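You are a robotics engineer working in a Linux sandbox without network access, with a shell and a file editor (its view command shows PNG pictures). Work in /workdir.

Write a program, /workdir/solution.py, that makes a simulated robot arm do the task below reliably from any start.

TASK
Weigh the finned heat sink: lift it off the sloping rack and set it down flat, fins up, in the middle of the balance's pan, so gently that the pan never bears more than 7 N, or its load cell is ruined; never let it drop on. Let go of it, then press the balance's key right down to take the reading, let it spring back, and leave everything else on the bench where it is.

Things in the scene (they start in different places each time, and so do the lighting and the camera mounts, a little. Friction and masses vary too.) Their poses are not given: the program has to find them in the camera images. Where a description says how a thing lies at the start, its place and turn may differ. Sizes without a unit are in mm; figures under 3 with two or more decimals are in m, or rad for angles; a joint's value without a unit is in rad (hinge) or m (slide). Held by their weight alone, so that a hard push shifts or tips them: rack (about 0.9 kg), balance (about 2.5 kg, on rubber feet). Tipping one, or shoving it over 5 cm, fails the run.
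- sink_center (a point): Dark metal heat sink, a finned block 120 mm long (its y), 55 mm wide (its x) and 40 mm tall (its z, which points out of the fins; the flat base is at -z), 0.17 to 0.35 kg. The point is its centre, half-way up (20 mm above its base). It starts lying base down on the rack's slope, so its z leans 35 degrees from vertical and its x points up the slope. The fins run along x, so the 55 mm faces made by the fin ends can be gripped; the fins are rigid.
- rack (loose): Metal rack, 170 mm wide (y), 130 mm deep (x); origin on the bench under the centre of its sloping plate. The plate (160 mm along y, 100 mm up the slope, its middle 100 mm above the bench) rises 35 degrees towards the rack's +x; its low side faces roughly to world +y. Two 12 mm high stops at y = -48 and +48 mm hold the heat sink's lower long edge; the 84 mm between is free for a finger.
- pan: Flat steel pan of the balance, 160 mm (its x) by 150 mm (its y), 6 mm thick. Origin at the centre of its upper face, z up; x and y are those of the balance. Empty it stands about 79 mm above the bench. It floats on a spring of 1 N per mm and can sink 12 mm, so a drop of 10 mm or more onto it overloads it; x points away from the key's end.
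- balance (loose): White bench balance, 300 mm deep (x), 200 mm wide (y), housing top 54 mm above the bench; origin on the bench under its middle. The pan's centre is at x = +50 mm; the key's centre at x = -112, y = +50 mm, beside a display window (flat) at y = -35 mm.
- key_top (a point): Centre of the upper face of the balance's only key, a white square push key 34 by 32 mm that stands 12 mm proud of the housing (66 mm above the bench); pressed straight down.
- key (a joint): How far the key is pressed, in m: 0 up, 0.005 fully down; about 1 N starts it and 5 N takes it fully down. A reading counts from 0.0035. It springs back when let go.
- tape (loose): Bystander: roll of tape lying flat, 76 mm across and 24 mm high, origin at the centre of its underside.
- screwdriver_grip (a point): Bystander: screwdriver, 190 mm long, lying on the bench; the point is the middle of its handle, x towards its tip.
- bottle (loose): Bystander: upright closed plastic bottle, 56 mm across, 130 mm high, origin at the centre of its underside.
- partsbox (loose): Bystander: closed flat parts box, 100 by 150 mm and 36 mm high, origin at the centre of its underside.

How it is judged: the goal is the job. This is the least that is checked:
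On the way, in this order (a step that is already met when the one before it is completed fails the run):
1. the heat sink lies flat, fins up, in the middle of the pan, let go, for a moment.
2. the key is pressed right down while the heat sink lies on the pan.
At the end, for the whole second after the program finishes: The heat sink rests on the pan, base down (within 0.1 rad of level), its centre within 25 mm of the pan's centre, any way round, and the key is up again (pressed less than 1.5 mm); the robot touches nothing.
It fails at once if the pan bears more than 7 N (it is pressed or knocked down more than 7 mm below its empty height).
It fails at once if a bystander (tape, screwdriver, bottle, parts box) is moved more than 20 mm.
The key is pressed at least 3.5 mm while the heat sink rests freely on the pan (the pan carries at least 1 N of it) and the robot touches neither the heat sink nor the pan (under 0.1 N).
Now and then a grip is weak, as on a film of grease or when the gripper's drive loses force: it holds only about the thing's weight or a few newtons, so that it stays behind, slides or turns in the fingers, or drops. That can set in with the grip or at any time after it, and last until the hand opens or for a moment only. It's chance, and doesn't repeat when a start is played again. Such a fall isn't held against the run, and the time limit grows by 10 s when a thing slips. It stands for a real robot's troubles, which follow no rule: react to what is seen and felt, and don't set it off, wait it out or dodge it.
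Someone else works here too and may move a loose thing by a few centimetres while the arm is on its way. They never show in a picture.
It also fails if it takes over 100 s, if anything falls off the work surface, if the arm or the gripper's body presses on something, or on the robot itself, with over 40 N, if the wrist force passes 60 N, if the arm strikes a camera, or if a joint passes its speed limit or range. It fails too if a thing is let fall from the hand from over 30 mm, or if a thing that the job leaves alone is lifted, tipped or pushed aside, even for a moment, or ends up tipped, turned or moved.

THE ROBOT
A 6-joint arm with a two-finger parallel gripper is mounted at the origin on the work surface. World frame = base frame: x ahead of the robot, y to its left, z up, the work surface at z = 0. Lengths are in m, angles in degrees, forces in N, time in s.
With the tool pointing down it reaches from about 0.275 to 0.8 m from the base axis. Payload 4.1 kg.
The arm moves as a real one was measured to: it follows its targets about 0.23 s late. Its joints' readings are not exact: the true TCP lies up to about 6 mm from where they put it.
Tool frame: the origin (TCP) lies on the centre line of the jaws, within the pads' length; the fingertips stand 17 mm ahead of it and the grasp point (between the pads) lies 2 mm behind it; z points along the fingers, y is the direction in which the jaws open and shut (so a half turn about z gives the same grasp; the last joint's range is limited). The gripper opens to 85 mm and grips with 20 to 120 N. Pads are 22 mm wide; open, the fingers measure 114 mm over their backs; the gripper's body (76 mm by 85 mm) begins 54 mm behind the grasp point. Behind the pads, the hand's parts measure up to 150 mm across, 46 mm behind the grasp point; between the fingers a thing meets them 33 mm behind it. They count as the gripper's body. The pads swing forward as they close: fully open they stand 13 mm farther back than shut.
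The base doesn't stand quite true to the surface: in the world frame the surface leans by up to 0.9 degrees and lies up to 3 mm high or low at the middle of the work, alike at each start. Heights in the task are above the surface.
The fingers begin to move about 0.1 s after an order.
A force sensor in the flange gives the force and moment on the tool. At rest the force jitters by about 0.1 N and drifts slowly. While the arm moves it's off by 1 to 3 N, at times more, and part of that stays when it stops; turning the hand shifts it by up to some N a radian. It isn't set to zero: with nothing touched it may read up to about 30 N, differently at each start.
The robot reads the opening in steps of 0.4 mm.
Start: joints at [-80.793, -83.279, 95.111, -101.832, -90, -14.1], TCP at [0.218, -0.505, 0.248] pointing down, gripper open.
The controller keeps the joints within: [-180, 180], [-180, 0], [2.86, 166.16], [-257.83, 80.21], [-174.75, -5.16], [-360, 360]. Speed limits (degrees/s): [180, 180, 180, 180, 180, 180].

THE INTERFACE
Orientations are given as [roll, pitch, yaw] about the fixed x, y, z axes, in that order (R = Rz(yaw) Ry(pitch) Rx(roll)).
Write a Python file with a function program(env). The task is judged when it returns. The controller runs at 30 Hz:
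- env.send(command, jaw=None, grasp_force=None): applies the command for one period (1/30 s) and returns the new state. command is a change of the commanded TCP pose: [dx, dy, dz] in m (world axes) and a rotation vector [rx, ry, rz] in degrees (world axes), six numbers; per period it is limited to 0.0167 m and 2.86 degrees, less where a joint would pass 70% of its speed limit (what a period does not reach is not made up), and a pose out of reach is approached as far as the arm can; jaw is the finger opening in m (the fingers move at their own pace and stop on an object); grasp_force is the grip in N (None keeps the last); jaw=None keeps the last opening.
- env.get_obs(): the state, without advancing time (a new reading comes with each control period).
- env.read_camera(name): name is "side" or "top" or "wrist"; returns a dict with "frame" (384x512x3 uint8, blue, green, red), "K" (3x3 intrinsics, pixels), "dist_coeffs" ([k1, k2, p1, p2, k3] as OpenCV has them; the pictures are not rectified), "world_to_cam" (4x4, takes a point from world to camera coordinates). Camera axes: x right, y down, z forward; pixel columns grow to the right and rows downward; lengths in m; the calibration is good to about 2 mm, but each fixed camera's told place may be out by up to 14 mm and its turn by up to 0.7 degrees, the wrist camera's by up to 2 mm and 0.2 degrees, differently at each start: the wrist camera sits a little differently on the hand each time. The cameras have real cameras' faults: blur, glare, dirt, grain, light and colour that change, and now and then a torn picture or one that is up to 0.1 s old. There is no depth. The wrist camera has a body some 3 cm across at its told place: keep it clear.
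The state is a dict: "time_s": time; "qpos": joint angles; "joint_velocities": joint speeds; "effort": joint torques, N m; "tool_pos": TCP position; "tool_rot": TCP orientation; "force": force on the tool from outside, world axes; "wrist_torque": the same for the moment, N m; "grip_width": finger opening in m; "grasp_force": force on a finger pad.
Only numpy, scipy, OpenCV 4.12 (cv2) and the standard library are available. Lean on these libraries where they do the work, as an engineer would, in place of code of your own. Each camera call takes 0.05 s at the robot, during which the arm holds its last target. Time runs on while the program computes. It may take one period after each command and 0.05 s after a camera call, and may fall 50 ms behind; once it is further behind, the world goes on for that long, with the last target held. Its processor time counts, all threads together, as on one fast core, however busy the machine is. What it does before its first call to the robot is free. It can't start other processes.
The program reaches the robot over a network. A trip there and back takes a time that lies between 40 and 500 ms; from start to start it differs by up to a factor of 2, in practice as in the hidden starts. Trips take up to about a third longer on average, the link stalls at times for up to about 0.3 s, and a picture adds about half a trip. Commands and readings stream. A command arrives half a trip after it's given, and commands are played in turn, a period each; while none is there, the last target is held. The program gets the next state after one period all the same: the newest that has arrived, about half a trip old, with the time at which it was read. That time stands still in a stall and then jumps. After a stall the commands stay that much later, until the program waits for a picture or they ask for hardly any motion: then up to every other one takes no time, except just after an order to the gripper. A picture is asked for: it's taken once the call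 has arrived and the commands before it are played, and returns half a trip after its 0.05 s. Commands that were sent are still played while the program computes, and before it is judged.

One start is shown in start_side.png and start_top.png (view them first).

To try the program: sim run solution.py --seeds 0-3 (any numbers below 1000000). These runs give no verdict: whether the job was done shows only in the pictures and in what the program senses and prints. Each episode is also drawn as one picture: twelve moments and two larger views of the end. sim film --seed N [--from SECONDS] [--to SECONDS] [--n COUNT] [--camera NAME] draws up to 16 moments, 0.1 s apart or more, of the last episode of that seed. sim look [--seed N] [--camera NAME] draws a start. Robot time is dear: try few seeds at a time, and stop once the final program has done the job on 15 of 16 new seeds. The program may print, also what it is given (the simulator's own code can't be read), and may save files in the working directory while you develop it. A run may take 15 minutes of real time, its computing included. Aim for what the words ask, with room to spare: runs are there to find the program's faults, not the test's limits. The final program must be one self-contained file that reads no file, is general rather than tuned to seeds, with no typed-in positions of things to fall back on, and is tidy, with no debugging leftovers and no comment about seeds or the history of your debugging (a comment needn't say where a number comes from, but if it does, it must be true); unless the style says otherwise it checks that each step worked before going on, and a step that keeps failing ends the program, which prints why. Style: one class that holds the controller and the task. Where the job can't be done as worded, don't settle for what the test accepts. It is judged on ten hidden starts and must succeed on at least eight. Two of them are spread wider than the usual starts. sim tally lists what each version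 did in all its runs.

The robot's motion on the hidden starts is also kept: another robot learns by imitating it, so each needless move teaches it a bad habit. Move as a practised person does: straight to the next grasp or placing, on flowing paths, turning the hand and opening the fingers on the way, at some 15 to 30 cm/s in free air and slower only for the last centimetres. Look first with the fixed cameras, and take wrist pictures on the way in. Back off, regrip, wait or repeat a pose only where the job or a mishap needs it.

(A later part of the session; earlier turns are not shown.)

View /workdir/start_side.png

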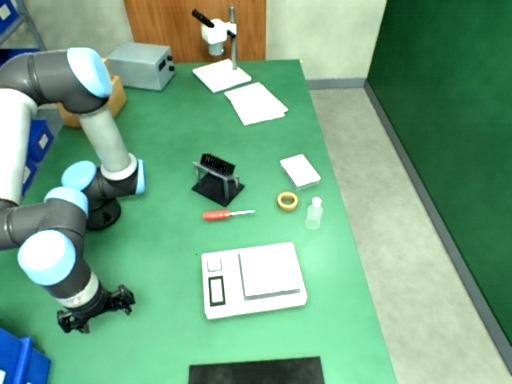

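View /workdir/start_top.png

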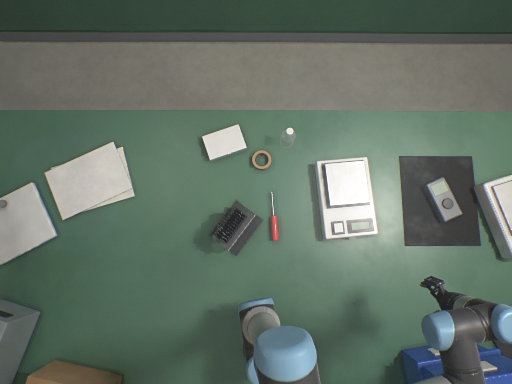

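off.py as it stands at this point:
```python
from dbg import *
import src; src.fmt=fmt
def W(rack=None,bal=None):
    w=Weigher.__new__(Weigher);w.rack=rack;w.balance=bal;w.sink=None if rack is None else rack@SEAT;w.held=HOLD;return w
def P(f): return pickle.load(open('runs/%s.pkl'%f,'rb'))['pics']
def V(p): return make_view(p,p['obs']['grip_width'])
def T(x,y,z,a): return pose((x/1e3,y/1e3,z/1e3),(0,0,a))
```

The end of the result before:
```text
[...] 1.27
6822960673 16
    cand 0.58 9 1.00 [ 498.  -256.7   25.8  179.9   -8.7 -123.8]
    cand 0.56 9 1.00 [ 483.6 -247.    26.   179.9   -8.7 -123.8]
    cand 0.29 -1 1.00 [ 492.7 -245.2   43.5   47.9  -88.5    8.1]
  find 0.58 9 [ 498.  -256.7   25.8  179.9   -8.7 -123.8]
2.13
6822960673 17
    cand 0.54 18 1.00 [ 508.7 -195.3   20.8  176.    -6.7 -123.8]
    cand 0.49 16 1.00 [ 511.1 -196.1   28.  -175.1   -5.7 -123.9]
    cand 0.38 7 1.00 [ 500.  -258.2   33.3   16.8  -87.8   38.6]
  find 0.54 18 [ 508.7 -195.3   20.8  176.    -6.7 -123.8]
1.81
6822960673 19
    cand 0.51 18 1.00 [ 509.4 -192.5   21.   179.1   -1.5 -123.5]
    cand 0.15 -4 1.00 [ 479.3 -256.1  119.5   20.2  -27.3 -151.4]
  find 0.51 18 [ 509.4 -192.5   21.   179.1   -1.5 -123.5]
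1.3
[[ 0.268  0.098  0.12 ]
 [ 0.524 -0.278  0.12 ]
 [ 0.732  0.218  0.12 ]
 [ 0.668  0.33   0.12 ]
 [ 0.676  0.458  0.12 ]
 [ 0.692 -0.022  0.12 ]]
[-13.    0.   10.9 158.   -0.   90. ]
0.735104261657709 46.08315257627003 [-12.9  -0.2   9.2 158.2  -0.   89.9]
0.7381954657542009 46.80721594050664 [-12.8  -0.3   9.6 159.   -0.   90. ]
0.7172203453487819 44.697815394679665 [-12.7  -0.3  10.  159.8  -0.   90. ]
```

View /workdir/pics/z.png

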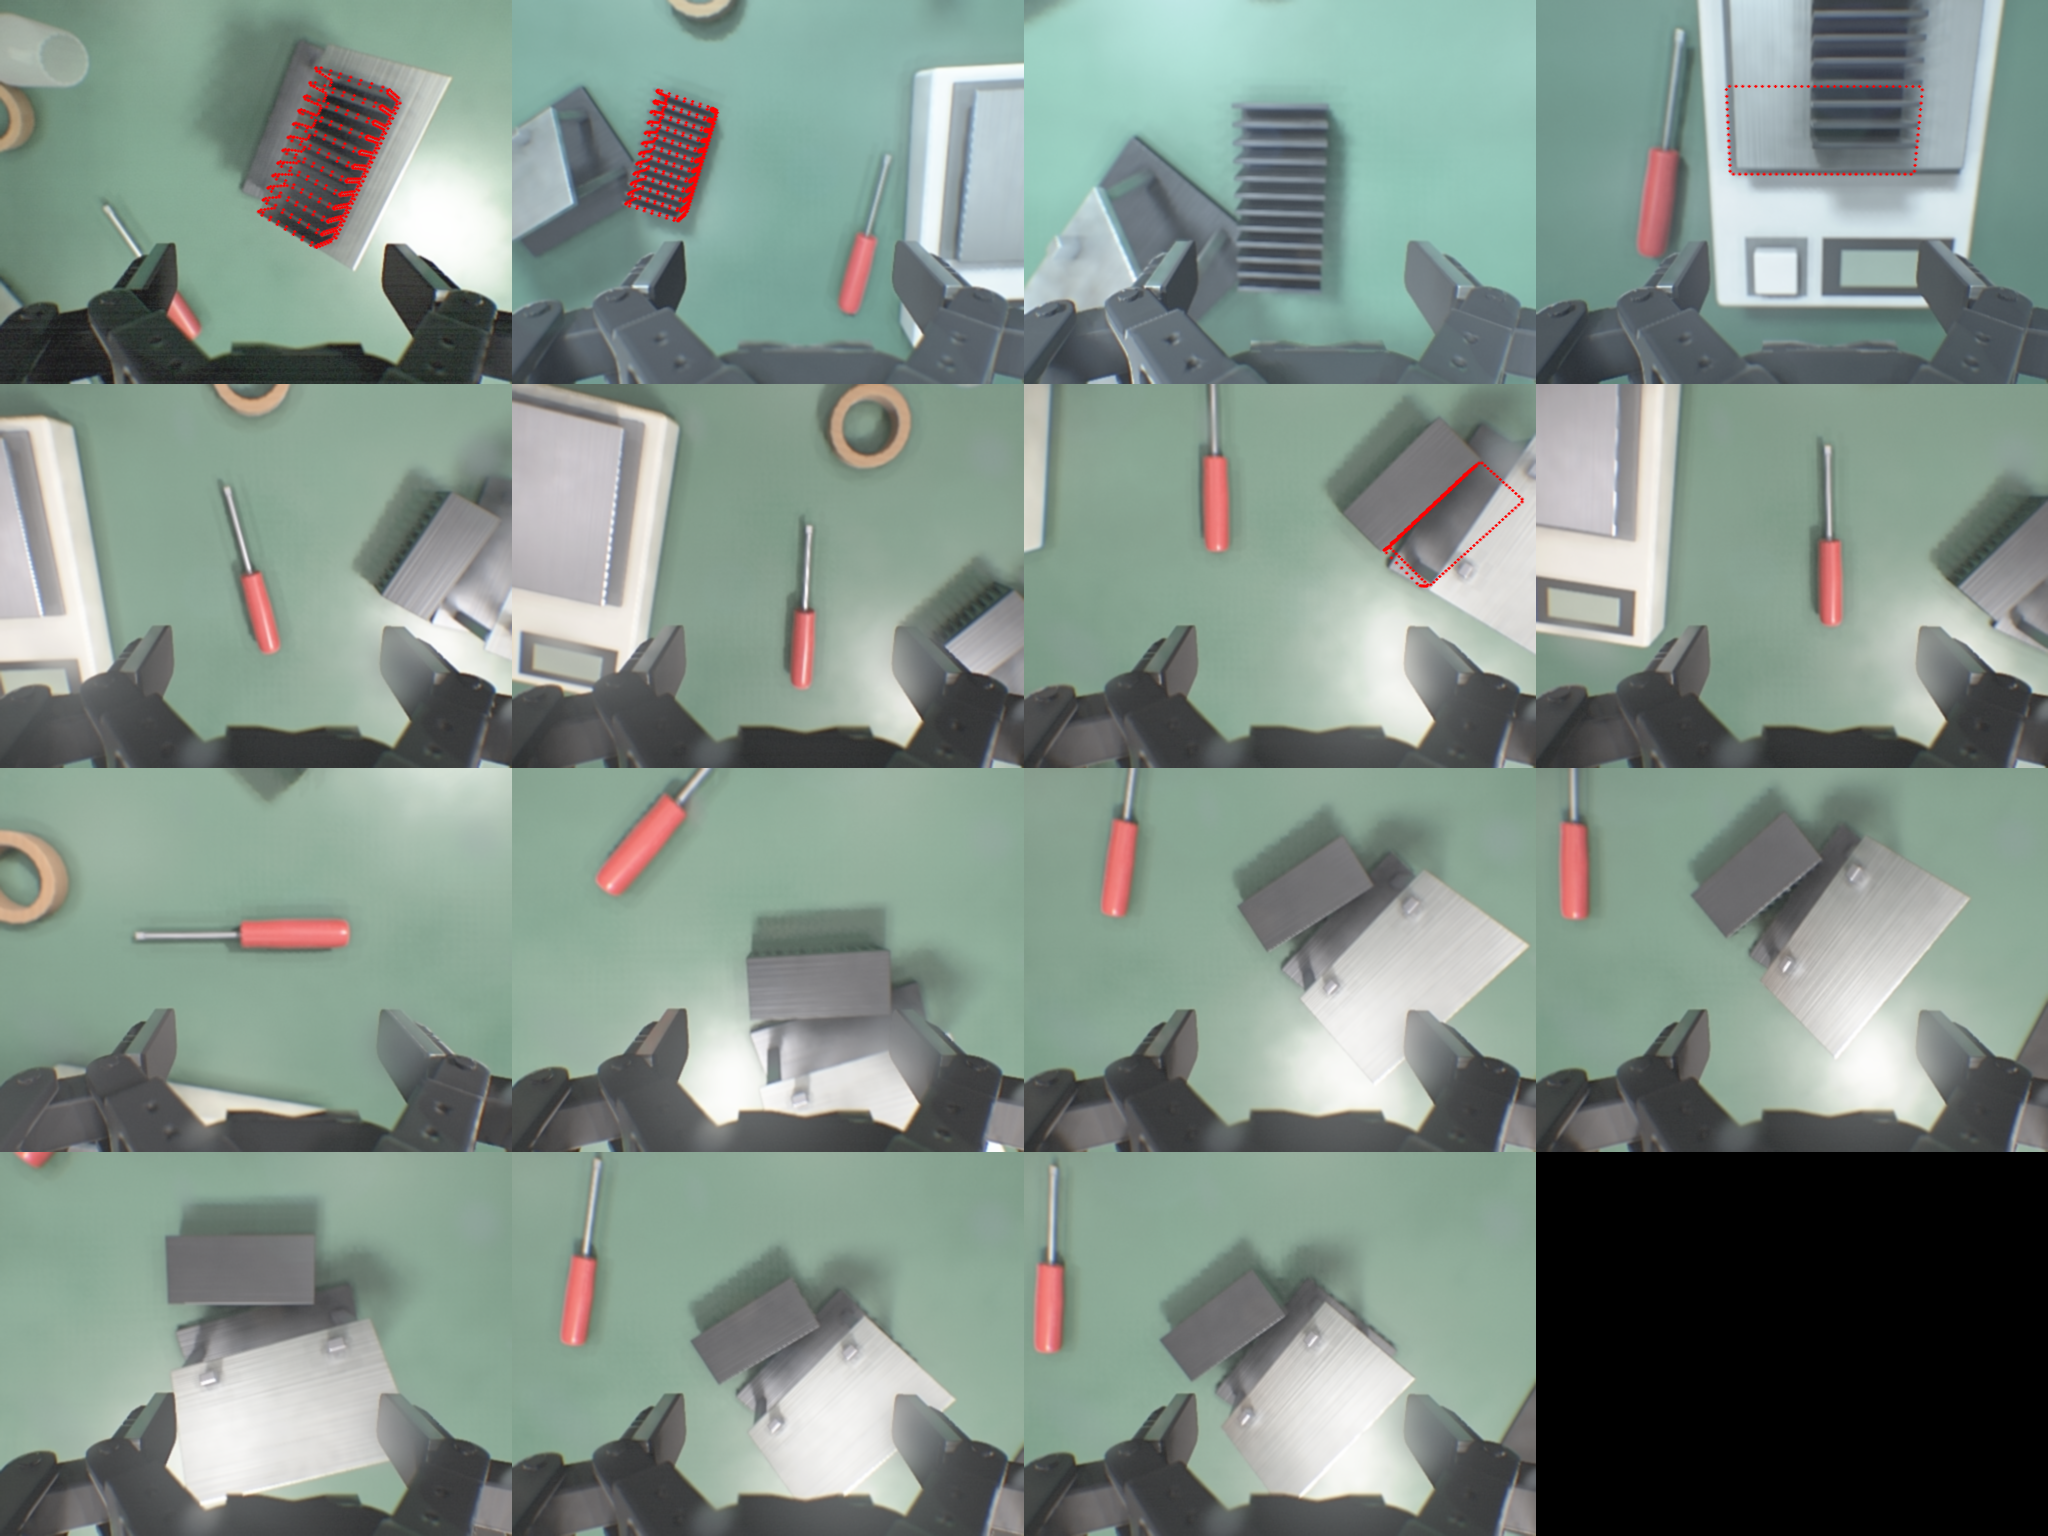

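```bash
cd /workdir; cat > t5.py <<'E'
from off import *
w=W(T(482,-287.7,3,-108.5),T(537,259,6,-3.3));ims=[]
S=pose((.5133,-.1924,.0265),(179.9,-.4,-123.4))
for i in (16,13,7):
    v=V(P(6822960673)[i]);b=without(v,w.rack@PLATE,(.054,.084,.003));print(spots(b,.04,.07,False,3))
    f=fit(b,SINK,S,(0.02, 0.02, 0.006, 4, 4, 8));print(f.share,f.evidence,fmt(f.pose));ims.append(draw(v,[(SINK,f.pose)],2))
v=V(P(6743080043)[3]);S=pose((.551,.042,.027),(6.3,2.3,76.7));f=fit(v,SINK,S,(0.02, 0.02, 0.006, 4, 4, 8));print(f.share,f.evidence,fmt(f.pose));ims.append(draw(v,[(SINK,f.pose)],2))
grid(ims,2,'pics/z.png')
E
python3 t5.py
```

View /workdir/pics/z.png

```text
[[ 0.5   -0.214  0.04 ]
 [ 0.556 -0.246  0.04 ]
 [ 0.372 -0.062  0.04 ]]
0.4573284692315452 13.357051049375741 [ 513.6 -193.2   28.3  179.9   -0.9 -123.5]
[[ 0.5   -0.222  0.04 ]
 [ 0.556 -0.246  0.04 ]
 [ 0.532 -0.006  0.04 ]]
0.40627197095756457 8.116496723551975 [ 514.  -193.6   27.2 -178.8   -1.6 -121.7]
[[ 0.5   -0.23   0.04 ]
 [ 0.524  0.13   0.04 ]
 [ 0.54   0.002  0.04 ]]
0.36953186609157207 6.538773214875348 [ 511.  -198.    26.7 -178.8   -8.6 -123.5]
0.5025263040014623 42.09822868531314 [551.8  42.5  27.2   5.    3.1  77.8]
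```

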